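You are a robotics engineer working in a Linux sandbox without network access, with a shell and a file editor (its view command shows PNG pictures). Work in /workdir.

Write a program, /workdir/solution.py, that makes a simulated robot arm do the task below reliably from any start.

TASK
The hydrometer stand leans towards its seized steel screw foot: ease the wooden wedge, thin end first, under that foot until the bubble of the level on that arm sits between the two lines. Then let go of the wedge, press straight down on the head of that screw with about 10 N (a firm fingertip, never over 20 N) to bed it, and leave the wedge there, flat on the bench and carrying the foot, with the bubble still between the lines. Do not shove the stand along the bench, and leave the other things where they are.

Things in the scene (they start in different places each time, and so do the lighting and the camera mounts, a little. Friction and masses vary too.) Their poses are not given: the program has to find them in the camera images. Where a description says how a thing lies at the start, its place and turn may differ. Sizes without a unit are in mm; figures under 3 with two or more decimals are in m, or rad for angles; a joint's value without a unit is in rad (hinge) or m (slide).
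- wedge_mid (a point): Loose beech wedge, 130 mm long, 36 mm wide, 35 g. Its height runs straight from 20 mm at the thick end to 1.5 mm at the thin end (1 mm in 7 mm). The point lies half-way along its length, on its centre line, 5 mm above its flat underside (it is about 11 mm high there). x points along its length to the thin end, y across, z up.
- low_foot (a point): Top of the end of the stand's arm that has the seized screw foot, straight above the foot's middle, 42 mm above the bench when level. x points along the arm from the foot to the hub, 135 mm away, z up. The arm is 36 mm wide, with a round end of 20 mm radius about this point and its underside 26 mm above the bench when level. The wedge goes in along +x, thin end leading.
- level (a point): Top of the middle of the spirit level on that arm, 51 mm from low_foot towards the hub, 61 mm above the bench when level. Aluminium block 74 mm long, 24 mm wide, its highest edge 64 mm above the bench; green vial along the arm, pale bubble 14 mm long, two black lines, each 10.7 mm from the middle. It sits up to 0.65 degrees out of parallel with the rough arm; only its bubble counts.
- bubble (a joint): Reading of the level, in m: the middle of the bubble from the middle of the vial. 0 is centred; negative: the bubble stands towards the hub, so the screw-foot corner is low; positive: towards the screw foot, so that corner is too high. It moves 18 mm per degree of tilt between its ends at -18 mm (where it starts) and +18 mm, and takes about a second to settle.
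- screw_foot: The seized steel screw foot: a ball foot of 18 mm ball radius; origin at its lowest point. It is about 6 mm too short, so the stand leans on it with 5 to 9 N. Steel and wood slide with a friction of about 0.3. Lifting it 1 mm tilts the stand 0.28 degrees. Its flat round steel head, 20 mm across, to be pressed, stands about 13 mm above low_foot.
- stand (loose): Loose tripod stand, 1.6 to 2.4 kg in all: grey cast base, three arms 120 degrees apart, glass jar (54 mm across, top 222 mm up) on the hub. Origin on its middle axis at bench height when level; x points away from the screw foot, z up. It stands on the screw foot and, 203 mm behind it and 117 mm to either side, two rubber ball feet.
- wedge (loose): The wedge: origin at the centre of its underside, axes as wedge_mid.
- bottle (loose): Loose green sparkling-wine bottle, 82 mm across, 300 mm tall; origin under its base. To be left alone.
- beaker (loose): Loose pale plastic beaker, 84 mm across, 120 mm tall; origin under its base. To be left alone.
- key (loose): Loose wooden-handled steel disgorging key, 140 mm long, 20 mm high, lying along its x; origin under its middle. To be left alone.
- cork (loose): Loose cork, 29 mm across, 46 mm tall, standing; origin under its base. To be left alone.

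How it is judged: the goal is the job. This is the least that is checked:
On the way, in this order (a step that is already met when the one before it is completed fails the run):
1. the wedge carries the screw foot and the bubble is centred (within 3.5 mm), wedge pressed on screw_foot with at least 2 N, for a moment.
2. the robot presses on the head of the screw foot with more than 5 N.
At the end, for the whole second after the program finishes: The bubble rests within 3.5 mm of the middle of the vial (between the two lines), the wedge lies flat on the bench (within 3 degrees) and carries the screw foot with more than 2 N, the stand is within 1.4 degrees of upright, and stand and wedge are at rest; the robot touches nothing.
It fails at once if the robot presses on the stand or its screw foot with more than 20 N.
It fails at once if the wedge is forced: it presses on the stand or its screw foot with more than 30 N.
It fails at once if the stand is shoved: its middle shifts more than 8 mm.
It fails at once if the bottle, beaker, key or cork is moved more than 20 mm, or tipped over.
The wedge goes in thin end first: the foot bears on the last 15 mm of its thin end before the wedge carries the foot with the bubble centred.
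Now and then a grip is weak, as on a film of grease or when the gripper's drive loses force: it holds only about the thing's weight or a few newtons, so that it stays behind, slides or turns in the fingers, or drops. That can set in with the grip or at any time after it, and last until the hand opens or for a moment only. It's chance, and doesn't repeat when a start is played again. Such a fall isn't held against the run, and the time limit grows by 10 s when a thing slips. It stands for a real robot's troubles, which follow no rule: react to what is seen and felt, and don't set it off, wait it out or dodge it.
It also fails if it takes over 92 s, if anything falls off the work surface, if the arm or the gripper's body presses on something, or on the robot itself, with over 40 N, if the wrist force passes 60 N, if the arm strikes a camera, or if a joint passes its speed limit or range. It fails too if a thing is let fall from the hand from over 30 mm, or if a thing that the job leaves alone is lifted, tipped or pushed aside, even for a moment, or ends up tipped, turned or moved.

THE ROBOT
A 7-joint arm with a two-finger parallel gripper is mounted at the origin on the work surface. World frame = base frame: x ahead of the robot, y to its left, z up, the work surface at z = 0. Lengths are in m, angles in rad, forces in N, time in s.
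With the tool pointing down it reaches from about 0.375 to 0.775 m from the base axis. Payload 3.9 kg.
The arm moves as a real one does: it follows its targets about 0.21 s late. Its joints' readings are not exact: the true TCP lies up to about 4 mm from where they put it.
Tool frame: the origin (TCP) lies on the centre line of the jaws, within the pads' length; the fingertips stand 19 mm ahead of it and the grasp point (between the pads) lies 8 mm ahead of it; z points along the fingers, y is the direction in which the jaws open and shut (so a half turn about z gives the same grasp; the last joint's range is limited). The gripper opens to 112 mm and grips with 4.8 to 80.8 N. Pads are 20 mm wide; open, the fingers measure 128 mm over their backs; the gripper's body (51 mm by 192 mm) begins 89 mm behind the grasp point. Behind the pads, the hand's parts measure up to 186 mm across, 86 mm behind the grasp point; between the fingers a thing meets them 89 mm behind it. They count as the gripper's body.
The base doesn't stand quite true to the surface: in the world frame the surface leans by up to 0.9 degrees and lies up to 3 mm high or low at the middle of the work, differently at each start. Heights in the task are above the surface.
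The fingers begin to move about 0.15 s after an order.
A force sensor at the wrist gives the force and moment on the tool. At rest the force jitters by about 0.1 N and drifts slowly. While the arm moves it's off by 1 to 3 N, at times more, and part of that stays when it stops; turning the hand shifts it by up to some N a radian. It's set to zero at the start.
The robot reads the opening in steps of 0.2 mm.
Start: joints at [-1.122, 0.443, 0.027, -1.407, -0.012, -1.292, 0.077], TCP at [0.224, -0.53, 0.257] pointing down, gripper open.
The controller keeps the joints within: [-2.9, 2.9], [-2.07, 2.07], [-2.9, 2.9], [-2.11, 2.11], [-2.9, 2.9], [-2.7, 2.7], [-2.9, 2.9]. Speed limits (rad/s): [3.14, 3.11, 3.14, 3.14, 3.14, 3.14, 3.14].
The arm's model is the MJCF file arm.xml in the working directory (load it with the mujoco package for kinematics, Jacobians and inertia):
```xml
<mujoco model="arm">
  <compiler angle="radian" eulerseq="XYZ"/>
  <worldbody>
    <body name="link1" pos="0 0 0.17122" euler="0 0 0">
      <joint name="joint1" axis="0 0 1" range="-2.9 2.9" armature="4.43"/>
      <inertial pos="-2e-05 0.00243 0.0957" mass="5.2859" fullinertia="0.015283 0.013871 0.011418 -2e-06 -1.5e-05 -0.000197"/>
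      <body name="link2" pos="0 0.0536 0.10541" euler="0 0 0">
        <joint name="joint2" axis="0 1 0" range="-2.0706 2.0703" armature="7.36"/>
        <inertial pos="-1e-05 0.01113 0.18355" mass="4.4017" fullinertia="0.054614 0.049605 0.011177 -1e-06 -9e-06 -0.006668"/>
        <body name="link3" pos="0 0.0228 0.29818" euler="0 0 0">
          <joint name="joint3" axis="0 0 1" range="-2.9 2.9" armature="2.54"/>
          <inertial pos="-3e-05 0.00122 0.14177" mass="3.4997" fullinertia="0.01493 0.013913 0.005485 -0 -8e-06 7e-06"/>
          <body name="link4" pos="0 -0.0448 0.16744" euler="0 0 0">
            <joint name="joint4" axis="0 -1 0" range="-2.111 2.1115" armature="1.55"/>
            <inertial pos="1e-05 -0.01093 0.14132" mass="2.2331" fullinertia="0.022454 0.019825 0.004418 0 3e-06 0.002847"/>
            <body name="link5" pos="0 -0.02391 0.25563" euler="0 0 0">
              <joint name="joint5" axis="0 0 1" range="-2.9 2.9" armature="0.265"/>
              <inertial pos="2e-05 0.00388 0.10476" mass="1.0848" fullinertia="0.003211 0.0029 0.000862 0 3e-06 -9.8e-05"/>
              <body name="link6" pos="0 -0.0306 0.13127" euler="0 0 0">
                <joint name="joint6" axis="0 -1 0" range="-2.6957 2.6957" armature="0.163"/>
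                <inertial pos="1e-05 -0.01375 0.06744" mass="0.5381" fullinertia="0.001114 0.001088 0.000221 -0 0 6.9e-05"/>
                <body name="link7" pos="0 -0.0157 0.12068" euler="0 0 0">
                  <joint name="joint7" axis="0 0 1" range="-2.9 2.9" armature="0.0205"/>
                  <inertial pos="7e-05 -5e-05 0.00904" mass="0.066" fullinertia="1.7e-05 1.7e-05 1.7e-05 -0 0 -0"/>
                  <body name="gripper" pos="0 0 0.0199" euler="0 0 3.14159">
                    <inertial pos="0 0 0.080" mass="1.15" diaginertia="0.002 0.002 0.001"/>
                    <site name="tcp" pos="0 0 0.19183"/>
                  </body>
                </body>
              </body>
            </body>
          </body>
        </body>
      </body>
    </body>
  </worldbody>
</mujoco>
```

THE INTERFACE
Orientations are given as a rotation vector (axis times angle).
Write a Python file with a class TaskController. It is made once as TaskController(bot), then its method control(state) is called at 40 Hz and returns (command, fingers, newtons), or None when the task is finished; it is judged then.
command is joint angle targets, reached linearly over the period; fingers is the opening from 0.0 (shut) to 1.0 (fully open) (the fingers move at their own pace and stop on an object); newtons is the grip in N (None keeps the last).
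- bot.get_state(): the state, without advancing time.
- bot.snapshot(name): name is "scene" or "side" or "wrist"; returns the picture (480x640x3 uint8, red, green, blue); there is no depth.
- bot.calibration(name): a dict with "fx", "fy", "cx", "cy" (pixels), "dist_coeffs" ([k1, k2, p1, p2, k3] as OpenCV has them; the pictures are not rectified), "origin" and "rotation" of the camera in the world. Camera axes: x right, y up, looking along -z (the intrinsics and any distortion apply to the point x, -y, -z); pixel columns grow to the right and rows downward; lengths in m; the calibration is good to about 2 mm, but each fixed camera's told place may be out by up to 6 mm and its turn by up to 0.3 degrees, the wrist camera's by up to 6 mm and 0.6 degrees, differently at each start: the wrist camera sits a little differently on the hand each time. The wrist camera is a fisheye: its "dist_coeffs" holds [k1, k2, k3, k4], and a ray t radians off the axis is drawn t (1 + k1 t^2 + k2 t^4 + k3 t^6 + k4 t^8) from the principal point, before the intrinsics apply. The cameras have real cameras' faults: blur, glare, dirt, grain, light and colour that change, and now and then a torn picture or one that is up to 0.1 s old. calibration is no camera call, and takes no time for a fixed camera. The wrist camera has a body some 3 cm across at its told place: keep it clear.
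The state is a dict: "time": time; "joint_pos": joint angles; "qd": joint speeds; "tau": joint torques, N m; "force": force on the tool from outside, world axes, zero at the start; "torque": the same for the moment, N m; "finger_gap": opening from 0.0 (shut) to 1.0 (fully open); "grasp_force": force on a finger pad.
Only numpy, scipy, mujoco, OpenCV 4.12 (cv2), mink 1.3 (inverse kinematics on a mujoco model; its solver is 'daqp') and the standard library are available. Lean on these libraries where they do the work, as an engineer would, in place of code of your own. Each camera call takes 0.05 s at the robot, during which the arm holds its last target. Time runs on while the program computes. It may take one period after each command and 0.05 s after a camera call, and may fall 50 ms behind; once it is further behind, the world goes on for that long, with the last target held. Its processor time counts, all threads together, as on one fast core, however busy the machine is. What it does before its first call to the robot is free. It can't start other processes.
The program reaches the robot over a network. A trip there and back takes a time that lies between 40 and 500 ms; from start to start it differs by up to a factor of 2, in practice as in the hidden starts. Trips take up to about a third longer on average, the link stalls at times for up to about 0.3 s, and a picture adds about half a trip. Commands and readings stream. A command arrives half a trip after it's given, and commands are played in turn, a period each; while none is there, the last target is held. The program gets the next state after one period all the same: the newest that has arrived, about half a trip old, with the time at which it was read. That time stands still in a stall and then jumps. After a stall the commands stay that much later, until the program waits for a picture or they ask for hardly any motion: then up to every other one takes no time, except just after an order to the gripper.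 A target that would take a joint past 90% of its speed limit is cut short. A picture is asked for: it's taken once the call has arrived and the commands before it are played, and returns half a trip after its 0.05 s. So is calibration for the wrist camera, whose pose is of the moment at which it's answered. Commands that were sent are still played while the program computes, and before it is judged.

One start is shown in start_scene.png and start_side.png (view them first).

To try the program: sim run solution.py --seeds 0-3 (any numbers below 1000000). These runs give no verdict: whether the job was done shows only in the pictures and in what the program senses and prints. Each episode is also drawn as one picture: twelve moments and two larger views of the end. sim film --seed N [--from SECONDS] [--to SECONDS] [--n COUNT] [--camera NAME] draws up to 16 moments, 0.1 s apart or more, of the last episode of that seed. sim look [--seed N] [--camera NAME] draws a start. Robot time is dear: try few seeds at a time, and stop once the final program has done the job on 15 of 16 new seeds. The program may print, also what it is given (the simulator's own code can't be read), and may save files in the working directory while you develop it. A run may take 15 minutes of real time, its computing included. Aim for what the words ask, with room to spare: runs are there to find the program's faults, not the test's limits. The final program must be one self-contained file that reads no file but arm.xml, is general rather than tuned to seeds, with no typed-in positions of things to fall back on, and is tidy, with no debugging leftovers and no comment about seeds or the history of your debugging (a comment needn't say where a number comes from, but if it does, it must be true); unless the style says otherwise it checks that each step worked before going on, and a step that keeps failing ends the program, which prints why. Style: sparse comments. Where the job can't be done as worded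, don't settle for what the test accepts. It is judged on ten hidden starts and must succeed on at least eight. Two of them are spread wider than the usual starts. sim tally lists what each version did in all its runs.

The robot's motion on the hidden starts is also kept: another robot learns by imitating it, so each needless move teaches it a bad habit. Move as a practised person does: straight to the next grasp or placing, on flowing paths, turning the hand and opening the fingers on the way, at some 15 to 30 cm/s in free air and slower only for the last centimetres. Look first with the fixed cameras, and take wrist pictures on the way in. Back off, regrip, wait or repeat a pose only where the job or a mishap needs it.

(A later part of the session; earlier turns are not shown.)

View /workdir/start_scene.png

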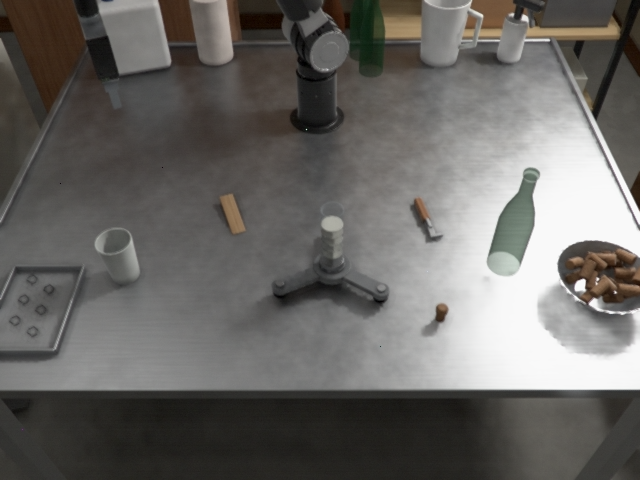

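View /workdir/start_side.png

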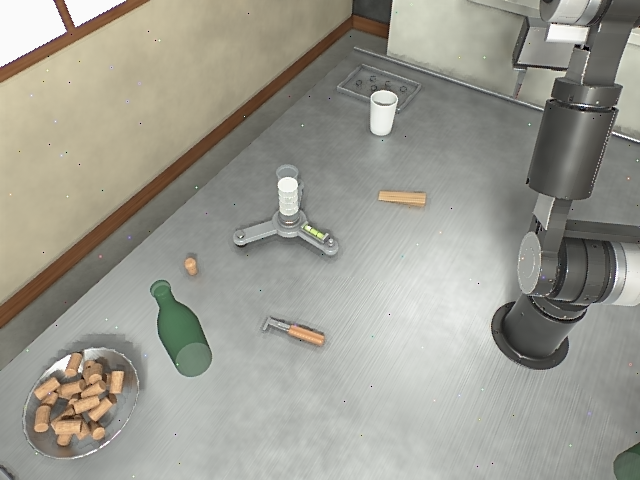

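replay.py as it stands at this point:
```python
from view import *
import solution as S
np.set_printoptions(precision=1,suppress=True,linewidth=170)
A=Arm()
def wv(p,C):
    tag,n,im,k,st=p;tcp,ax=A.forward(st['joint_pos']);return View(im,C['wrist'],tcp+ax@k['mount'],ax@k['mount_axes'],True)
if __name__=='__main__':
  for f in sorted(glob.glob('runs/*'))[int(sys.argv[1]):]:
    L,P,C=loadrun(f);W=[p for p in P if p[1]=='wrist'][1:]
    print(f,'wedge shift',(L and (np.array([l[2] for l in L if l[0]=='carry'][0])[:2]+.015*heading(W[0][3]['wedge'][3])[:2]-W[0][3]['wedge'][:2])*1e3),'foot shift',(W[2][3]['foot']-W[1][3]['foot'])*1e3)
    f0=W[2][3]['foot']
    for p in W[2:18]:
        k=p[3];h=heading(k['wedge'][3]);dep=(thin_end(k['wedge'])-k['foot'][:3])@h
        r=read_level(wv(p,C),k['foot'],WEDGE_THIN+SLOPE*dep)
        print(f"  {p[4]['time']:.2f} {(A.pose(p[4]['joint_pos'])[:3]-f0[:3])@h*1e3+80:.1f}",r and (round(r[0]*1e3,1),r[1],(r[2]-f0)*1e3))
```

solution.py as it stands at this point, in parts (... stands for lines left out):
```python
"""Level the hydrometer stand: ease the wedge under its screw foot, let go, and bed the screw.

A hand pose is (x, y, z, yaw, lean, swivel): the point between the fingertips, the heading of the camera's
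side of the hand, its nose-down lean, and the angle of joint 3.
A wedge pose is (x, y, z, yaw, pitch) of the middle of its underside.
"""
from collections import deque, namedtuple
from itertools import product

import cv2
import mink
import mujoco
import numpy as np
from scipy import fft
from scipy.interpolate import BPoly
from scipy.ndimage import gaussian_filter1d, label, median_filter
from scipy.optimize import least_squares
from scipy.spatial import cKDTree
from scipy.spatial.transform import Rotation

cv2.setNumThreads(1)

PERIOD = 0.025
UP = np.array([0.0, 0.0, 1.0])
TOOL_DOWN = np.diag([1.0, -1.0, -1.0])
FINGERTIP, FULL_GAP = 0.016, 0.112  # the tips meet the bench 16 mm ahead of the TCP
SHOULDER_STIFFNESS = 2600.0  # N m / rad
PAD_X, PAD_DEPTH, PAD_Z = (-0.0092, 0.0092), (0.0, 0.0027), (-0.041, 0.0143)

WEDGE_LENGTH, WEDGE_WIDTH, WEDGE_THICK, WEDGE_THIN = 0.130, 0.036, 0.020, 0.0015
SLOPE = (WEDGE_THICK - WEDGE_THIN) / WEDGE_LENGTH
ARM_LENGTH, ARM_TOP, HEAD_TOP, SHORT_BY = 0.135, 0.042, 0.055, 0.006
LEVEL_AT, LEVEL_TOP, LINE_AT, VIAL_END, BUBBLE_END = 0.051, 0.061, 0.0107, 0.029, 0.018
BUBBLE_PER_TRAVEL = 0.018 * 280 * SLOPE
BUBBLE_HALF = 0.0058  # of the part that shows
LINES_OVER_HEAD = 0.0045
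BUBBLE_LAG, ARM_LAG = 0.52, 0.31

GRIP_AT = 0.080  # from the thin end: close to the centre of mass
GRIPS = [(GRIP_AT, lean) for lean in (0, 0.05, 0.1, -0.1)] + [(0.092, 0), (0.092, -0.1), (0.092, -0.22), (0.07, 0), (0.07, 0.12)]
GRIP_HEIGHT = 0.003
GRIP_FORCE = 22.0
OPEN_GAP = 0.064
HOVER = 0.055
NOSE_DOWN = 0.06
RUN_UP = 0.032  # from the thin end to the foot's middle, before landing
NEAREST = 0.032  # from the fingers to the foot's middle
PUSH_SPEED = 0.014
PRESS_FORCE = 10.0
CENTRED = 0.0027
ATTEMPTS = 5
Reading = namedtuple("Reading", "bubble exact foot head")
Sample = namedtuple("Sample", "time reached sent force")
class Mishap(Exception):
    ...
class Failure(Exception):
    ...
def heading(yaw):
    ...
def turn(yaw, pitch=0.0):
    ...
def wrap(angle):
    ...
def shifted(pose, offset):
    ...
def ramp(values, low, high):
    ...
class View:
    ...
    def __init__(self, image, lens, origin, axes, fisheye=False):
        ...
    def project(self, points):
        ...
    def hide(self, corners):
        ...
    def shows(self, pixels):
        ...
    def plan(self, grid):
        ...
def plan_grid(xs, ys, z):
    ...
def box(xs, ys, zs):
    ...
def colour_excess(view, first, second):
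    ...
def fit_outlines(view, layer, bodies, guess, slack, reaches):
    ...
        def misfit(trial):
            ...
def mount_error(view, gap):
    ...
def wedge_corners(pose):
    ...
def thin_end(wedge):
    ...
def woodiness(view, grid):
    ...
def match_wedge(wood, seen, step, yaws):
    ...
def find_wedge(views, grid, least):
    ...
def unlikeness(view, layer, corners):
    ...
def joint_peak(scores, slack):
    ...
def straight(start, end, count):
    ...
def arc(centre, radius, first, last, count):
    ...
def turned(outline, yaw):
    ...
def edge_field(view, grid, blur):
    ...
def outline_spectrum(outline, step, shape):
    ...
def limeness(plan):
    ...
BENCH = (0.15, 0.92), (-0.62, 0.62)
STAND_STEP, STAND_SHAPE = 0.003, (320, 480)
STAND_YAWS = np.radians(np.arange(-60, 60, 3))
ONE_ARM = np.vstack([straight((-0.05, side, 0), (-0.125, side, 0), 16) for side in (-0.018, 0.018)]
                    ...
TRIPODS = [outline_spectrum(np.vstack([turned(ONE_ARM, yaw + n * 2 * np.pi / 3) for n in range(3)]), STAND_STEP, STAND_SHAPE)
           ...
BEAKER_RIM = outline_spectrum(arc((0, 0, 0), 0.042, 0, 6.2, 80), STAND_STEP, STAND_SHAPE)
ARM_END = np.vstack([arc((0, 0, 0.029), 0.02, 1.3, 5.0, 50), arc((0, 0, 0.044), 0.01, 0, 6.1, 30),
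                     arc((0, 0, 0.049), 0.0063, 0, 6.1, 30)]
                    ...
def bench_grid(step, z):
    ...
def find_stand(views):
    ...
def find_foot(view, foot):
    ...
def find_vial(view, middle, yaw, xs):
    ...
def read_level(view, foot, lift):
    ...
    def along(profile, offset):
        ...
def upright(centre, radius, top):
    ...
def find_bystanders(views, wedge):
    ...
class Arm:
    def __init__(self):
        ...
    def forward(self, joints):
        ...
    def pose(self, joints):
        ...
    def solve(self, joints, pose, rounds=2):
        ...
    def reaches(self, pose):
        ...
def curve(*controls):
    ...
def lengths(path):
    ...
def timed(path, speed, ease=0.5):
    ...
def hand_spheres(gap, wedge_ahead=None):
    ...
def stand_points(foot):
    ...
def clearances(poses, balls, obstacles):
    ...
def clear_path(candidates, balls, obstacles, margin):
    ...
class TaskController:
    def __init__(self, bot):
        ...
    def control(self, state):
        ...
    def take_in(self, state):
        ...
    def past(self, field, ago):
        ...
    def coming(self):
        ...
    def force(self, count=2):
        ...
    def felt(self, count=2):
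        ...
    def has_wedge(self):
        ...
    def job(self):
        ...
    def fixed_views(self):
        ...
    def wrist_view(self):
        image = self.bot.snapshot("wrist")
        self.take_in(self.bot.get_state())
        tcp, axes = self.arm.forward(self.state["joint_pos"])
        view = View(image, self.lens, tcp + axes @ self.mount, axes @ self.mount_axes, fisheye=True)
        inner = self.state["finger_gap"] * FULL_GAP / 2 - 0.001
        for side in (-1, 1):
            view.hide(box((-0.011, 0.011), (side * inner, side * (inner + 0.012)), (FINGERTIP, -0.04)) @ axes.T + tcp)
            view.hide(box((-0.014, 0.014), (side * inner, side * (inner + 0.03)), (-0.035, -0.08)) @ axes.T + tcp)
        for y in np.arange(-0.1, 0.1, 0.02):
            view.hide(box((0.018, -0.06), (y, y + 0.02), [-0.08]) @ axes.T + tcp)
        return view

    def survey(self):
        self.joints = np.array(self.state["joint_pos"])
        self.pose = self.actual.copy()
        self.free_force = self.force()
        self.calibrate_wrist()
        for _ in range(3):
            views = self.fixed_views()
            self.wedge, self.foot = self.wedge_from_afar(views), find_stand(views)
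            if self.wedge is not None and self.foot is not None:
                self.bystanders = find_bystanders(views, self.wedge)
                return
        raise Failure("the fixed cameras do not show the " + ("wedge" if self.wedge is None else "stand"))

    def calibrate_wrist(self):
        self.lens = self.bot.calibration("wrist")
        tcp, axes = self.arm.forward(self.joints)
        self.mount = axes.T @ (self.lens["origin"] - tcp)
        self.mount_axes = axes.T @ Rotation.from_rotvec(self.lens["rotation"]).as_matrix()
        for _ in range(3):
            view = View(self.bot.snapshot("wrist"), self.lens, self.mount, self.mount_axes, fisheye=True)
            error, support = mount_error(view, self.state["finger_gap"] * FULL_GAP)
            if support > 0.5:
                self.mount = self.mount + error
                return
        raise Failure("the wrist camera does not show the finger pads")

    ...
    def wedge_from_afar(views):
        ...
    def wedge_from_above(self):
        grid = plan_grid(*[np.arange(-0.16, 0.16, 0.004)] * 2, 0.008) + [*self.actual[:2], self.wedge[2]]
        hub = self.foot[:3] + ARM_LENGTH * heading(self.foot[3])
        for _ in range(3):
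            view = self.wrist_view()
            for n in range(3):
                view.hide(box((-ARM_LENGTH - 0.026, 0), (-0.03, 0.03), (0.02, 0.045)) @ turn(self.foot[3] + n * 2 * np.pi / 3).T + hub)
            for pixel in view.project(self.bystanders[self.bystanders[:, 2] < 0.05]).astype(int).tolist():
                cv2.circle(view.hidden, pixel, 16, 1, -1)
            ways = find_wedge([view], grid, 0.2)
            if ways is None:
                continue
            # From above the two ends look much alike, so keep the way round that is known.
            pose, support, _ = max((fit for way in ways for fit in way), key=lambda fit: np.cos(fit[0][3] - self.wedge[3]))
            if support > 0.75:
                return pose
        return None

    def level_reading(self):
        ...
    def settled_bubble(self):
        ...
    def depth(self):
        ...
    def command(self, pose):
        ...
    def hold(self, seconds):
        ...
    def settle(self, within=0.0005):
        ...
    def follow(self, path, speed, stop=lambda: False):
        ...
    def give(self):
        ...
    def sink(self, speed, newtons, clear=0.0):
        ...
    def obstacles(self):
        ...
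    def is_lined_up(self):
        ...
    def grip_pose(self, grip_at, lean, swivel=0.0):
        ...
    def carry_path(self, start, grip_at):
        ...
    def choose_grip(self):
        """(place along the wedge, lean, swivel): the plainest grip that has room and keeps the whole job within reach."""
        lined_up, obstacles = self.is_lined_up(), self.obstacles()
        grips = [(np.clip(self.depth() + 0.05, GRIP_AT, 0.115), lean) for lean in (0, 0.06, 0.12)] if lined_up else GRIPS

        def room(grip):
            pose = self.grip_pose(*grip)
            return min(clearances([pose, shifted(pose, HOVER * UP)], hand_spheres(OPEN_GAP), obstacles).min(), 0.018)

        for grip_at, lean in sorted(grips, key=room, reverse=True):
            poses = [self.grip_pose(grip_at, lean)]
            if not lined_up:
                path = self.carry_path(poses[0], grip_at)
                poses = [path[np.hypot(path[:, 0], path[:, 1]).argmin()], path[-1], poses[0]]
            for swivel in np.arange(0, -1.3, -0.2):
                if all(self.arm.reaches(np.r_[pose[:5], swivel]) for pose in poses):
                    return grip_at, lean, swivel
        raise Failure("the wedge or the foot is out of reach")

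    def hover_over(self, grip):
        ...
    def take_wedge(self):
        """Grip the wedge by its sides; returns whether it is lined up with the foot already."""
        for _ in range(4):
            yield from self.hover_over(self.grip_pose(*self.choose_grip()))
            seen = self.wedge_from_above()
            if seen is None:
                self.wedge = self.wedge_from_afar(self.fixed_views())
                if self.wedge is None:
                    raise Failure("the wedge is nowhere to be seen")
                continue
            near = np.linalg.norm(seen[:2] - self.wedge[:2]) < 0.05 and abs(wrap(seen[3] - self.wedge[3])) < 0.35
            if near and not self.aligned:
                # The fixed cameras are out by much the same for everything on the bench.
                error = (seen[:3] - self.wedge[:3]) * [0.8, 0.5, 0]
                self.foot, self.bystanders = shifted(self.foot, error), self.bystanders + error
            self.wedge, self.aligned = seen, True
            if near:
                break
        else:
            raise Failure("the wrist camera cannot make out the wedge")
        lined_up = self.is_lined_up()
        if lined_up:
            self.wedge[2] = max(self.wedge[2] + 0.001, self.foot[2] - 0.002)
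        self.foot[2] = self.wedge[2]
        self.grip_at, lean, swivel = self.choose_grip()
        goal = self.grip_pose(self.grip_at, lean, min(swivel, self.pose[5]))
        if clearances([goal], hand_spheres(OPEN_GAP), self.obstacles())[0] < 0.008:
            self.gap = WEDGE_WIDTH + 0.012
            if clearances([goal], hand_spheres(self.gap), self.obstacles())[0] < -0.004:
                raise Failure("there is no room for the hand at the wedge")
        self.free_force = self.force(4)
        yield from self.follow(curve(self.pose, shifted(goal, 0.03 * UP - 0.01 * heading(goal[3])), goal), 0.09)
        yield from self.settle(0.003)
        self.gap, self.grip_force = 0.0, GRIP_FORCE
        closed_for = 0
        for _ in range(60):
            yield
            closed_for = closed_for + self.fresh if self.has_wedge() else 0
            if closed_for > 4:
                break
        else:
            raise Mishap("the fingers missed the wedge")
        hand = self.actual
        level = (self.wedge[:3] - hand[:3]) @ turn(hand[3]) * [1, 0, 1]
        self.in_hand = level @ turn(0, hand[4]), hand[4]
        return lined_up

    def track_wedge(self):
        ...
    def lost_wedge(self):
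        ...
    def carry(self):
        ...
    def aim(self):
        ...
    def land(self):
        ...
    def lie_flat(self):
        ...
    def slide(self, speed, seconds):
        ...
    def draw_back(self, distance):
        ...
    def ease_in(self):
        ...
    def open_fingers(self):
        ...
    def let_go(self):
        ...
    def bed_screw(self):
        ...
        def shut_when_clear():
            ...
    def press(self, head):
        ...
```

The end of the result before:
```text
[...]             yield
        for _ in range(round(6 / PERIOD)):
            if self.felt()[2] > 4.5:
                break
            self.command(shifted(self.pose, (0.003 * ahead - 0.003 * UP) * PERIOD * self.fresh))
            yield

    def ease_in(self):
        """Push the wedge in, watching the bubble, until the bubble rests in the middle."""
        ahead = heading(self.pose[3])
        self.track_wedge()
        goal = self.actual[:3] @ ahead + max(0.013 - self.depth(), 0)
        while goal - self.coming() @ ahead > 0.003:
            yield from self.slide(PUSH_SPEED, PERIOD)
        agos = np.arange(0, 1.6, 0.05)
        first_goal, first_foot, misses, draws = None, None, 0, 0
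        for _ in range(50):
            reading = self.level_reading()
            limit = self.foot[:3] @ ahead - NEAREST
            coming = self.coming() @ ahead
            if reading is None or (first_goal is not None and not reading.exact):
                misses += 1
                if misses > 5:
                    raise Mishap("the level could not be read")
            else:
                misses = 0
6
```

```bash
cd /workdir; python - <<'E'
s=open('solution.py').read()
def rep(a,b):
    global s
    assert s.count(a)==1,a
    s=s.replace(a,b)
rep("FINGERTIP, FULL_GAP = 0.016, 0.112  # the tips meet the bench 16 mm ahead of the TCP\nSHOULDER_STIFFNESS = 2600.0  # N m / rad\n","FULL_GAP = 0.112\nSHOULDER_STIFFNESS = 2600.0  # N m / rad, roughly\nFINGERTIP = 0.016  # the working offset that goes with the pads' outline below\n")
rep('''                path = self.carry_path(poses[0], grip_at)
''','''                try:
                    path = self.carry_path(poses[0], grip_at)
                except Failure:
                    continue
''')
rep('raise Failure("the wedge or the foot is out of reach")','raise Failure("no grip gives a clear way to the foot within the arm\'s reach")')
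rep("self.wedge,\n                                             [0.004","self.wedge,\n                                          [0.004")
rep("GRIPS = [(GRIP_AT, lean) for lean in (0, 0.05, 0.1, -0.1)] + [(0.092, 0), (0.092, -0.1), (0.092, -0.22), (0.07, 0), (0.07, 0.12)]",
"GRIPS = [(GRIP_AT, 0), (GRIP_AT, 0.05), (GRIP_AT, 0.1), (GRIP_AT, -0.1),  # place and lean, plainest first\n         (0.092, 0), (0.092, -0.1), (0.092, -0.22), (0.07, 0), (0.07, 0.12)]")
rep('''                view.hide(box((-ARM_LENGTH - 0.026, 0), (-0.03, 0.03), (0.02, 0.045)) @ turn(self.foot[3] + n * 2 * np.pi / 3).T + hub)
''','''                view.hide(arm @ turn(self.foot[3] + n * 2 * np.pi / 3).T + hub)
''')
rep("        hub = self.foot[:3] + ARM_LENGTH * heading(self.foot[3])\n","        hub = self.foot[:3] + ARM_LENGTH * heading(self.foot[3])\n        arm = box((-ARM_LENGTH - 0.026, 0), (-0.03, 0.03), (0.02, 0.045))\n")
rep("A wedge pose is (x, y, z, yaw, pitch) of the middle of its underside.\n","A wedge pose is (x, y, z, yaw, pitch) of the middle of its underside.\nThe foot is (x, y, z, yaw): the point of the bench under it, and the heading towards the hub.\n")
rep("BUBBLE_PER_TRAVEL = 0.018 * 280 * SLOPE","BUBBLE_PER_TRAVEL = 18 * 0.28 * SLOPE  # mm per degree, degrees per mm of lift")
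open('solution.py','w').write(s)
E
cat > t10.py <<'E'
from replay import *
import collections,time
rng=np.random.default_rng(1);D=pickle.load(open(sorted(glob.glob('data/p*'))[0],'rb'));res=collections.Counter();worst=np.zeros(3)
for i in range(150):
    c=TaskController(None);c.take_in(D['st']);c.pose=c.actual.copy();c.joints=D['st']['joint_pos'].copy();c.bystanders=np.zeros((0,3))
    yaw=rng.uniform(-.8,.8);hub=np.array([rng.uniform(.56,.75),rng.uniform(-.2,.2),0]);c.foot=np.r_[hub-.135*heading(yaw),yaw]
    c.wedge=np.array([rng.uniform(.37,.61),rng.choice([-1,1])*rng.uniform(.13,.39),0,rng.uniform(-1,1),0])
    if clearances([c.grip_pose(.08,0)],hand_spheres(.036,.08)[-16:],c.obstacles())[0]<0: continue
    try: g=c.choose_grip()
    except Failure as e: res[str(e)]+=1;print('fail',c.foot*1e3,c.wedge*1e3);continue
    gp=c.grip_pose(*g);Q=[];E=[]
    def rec(gen):
        for _ in gen: Q.append(c.joints.copy());p=c.arm.pose(c.joints);E.append((np.linalg.norm(p[:3]-c.pose[:3])*1e3,abs(p[4]-c.pose[4])*57))
    c.settle=lambda *a:iter(())
    try: rec(c.hover_over(gp))
    except Failure as e: res['hover']+=1;continue
    rec(c.follow(curve(c.pose,gp),.09));path=c.carry_path(c.pose,g[0]);rec(c.follow(path,.2))
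    m=np.r_[np.max(E,0),np.abs(np.diff(Q,axis=0)).max()*40];worst=np.maximum(worst,m)
    if m[0]>1 or m[2]>2: print('track',m,c.foot*1e3,c.wedge*1e3,g)
    res[(g[0],g[1],bool(path[:,2].max()>.05))]+=1
print(res,worst)
exec(open('t6.py').read().split('E={')[0].split('\n',1)[1])
out=[]
for f in sorted(glob.glob('runs/*'))[4:]:
    L,P,C=loadrun(f);W=[p for p in P if p[1]=='wrist'];p=W[1]
    def above(im):
        c=TaskController(None);c.take_in(p[4]);c.foot=p[3]['foot'];c.wedge=p[3]['wedge'];c.bystanders=np.zeros((0,3));c.lens=C['wrist'];c.mount=p[3]['mount'];c.mount_axes=p[3]['mount_axes']
        class B:
            snapshot=lambda s,n:im
            get_state=lambda s:p[4]
        c.bot=B();return c.wedge_from_above()
    def mnt(im):
        l=C['wrist'];t,ax=A.forward(W[0][4]['joint_pos']);return mount_error(View(im,l,ax.T@(l['origin']-t),p[3]['mount_axes'],True),.112)
    w0=above(p[2]);m0=mnt(W[0][2])[0];row=[]
    for m in(1,1,2,3):
        w=above(spoil(p[2],np.array([355,rng.uniform(100,320)]),m));e,sup=mnt(spoil(W[0][2],np.array([rng.choice([225,485]),320]),m))
        row+=[np.nan if w is None else (w-w0)[2]*1e3,(e-m0)[2]*1e3 if sup>.5 else np.nan]
    out.append(row)
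print(np.array(out))
E
python t10.py
```

```text
track [1.7 0.3 2.8] [554.5 109.1   0.  442.7] [379.5 267.4   0.  -81.3   0. ] (0.08, 0, np.float64(0.0))
track [0.9 0.2 2.5] [531.4 -43.9   0.  631.5] [375.9 305.1   0.  838.2   0. ] (0.08, 0, np.float64(-0.8))
track [0.7 0.1 2.5] [585.1 -83.5   0.  668.3] [ 388.5  257.     0.  -574.3    0. ] (0.08, 0, np.float64(-0.8))
track [0.6 0.1 2.1] [ 543.8  188.9    0.  -587.7] [ 440.8  266.7    0.  -701.9    0. ] (0.08, 0, np.float64(0.0))
track [0.7 0.1 2.4] [593.3 -65.4   0.  -58.8] [ 375.2  146.1    0.  -814.     0. ] (0.08, 0, np.float64(-0.6000000000000001))
track [0.3 0.1 2.1] [494.4 -47.4   0.  758.6] [ 379.2  153.8    0.  -580.     0. ] (0.08, 0, np.float64(-1.0))
track [1.9 0.4 2.9] [ 533.5  200.1    0.  -222.1] [ 370.5  317.3    0.  -211.1    0. ] (0.08, 0, np.float64(0.0))
track [1.2 0.2 2.6] [ 494.   192.7    0.  -759.1] [ 390.2  211.3    0.  -489.6    0. ] (0.08, 0, np.float64(-0.2))
track [0.7 0.1 2.5] [ 534.5 -169.7    0.   461.5] [ 392.6  326.3    0.  -645.5    0. ] (0.08, 0, np.float64(-1.0))
track [0.8 0.2 2.2] [ 523.1  197.1    0.  -186. ] [425.9 255.8   0.  574.7   0. ] (0.08, 0, np.float64(0.0))
track [1.5 0.3 2.9] [ 501.8  -73.5    0.  -237.8] [ 378.4  377.1    0.  -547.5    0. ] (0.08, 0, np.float64(-0.4))
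track [1.1 0.2 2.5] [ 600.4  179.8    0.  -540.5] [ 428.5  378.8    0.  -276.     0. ] (0.08, 0, np.float64(0.0))
track [1.4 0.2 2.6] [ 573.6  186.3    0.  -685.4] [ 404.   343.     0.  -612.8    0. ] (0.08, 0, np.float64(0.0))
track [0.7 0.1 2.1] [ 512.2  191.     0.  -158.4] [387.1 170.6   0.  945.7   0. ] (0.08, 0, np.float64(-0.4))
track [1.2 0.2 2.5] [637.  -91.8   0.  693.6] [382.8 322.8   0.  942.5   0. ] (0.08, 0, np.float64(-0.4))
track [1.6 0.3 2.7] [ 547.6    9.3    0.  -788.3] [ 395.8  321.1    0.  -317.6    0. ] (0.08, 0, np.float64(0.0))
track [0.8 0.1 2.3] [ 563.3  -31.5    0.  -479.1] [ 416.2  225.6    0.  -968.     0. ] (0.08, 0, np.float64(0.0))
track [0.4 0.1 2.1] [445.2 126.3   0.  412. ] [ 419.9  369.4    0.  -493.     0. ] (0.08, 0, np.float64(-1.0))
Counter({(0.08, 0, False): 136, (0.08, 0, True): 2, (0.092, -0.22, True): 2, (0.08, -0.1, False): 1, (0.07, 0, True): 1, (0.08, -0.1, True): 1, (0.092, -0.22, False): 1}) [1.9 0.4 2.9]
[[-0.   0.  -0.1  0.1  0.3 -0.3  0.5  0.4]
 [-0.   0.  -0.  -0.1 -0.1  0.   0.2  0.4]
 [ 0.1 -0.   0.3 -0.1 -1.7 -0.2 -0.6  0.4]
 [-0.1 -0.   0.1  0.  -0.2  0.1 -0.1  0.4]
 [ 0.1 -0.   0.1 -0.1  0.  -0.1 -0.1  0.5]
 [ 0.  -0.2  0.1 -0.   0.1  0.1 -0.1  0.4]
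 [ 0.1 -0.1  0.5 -0.  -2.6 -0.1 -0.8  0.6]
 [ 0.1 -0.   0.1 -0.   0.4  0.1  0.1  0.4]
 [ 0.2 -0.1  0.3 -0.1  0.4  0.1 -0.6  0.6]
 [ 0.3 -0.1  0.1 -0.1 -0.2  0.  -0.6  0.5]
 [ 0.1 -0.   0.2  0.  -0.8  0.5  0.1  0.3]
 [ 0.2 -0.   0.3 -0.1  0.4 -0.1  0.3  0.4]
 [ 0.1 -0.1 -0.1 -0.1 -0.4 -0.1  0.2  0.3]
 [ 0.1 -0.1  0.1 -0.1 -0.3  0.   0.   0.5]
 [ 0.1 -0.1  0.2 -0.1  0.1  0.5  0.4  0.5]
 [ 0.3 -0.   0.4  0.   0.6 -0.1  0.4  0.4]]
```

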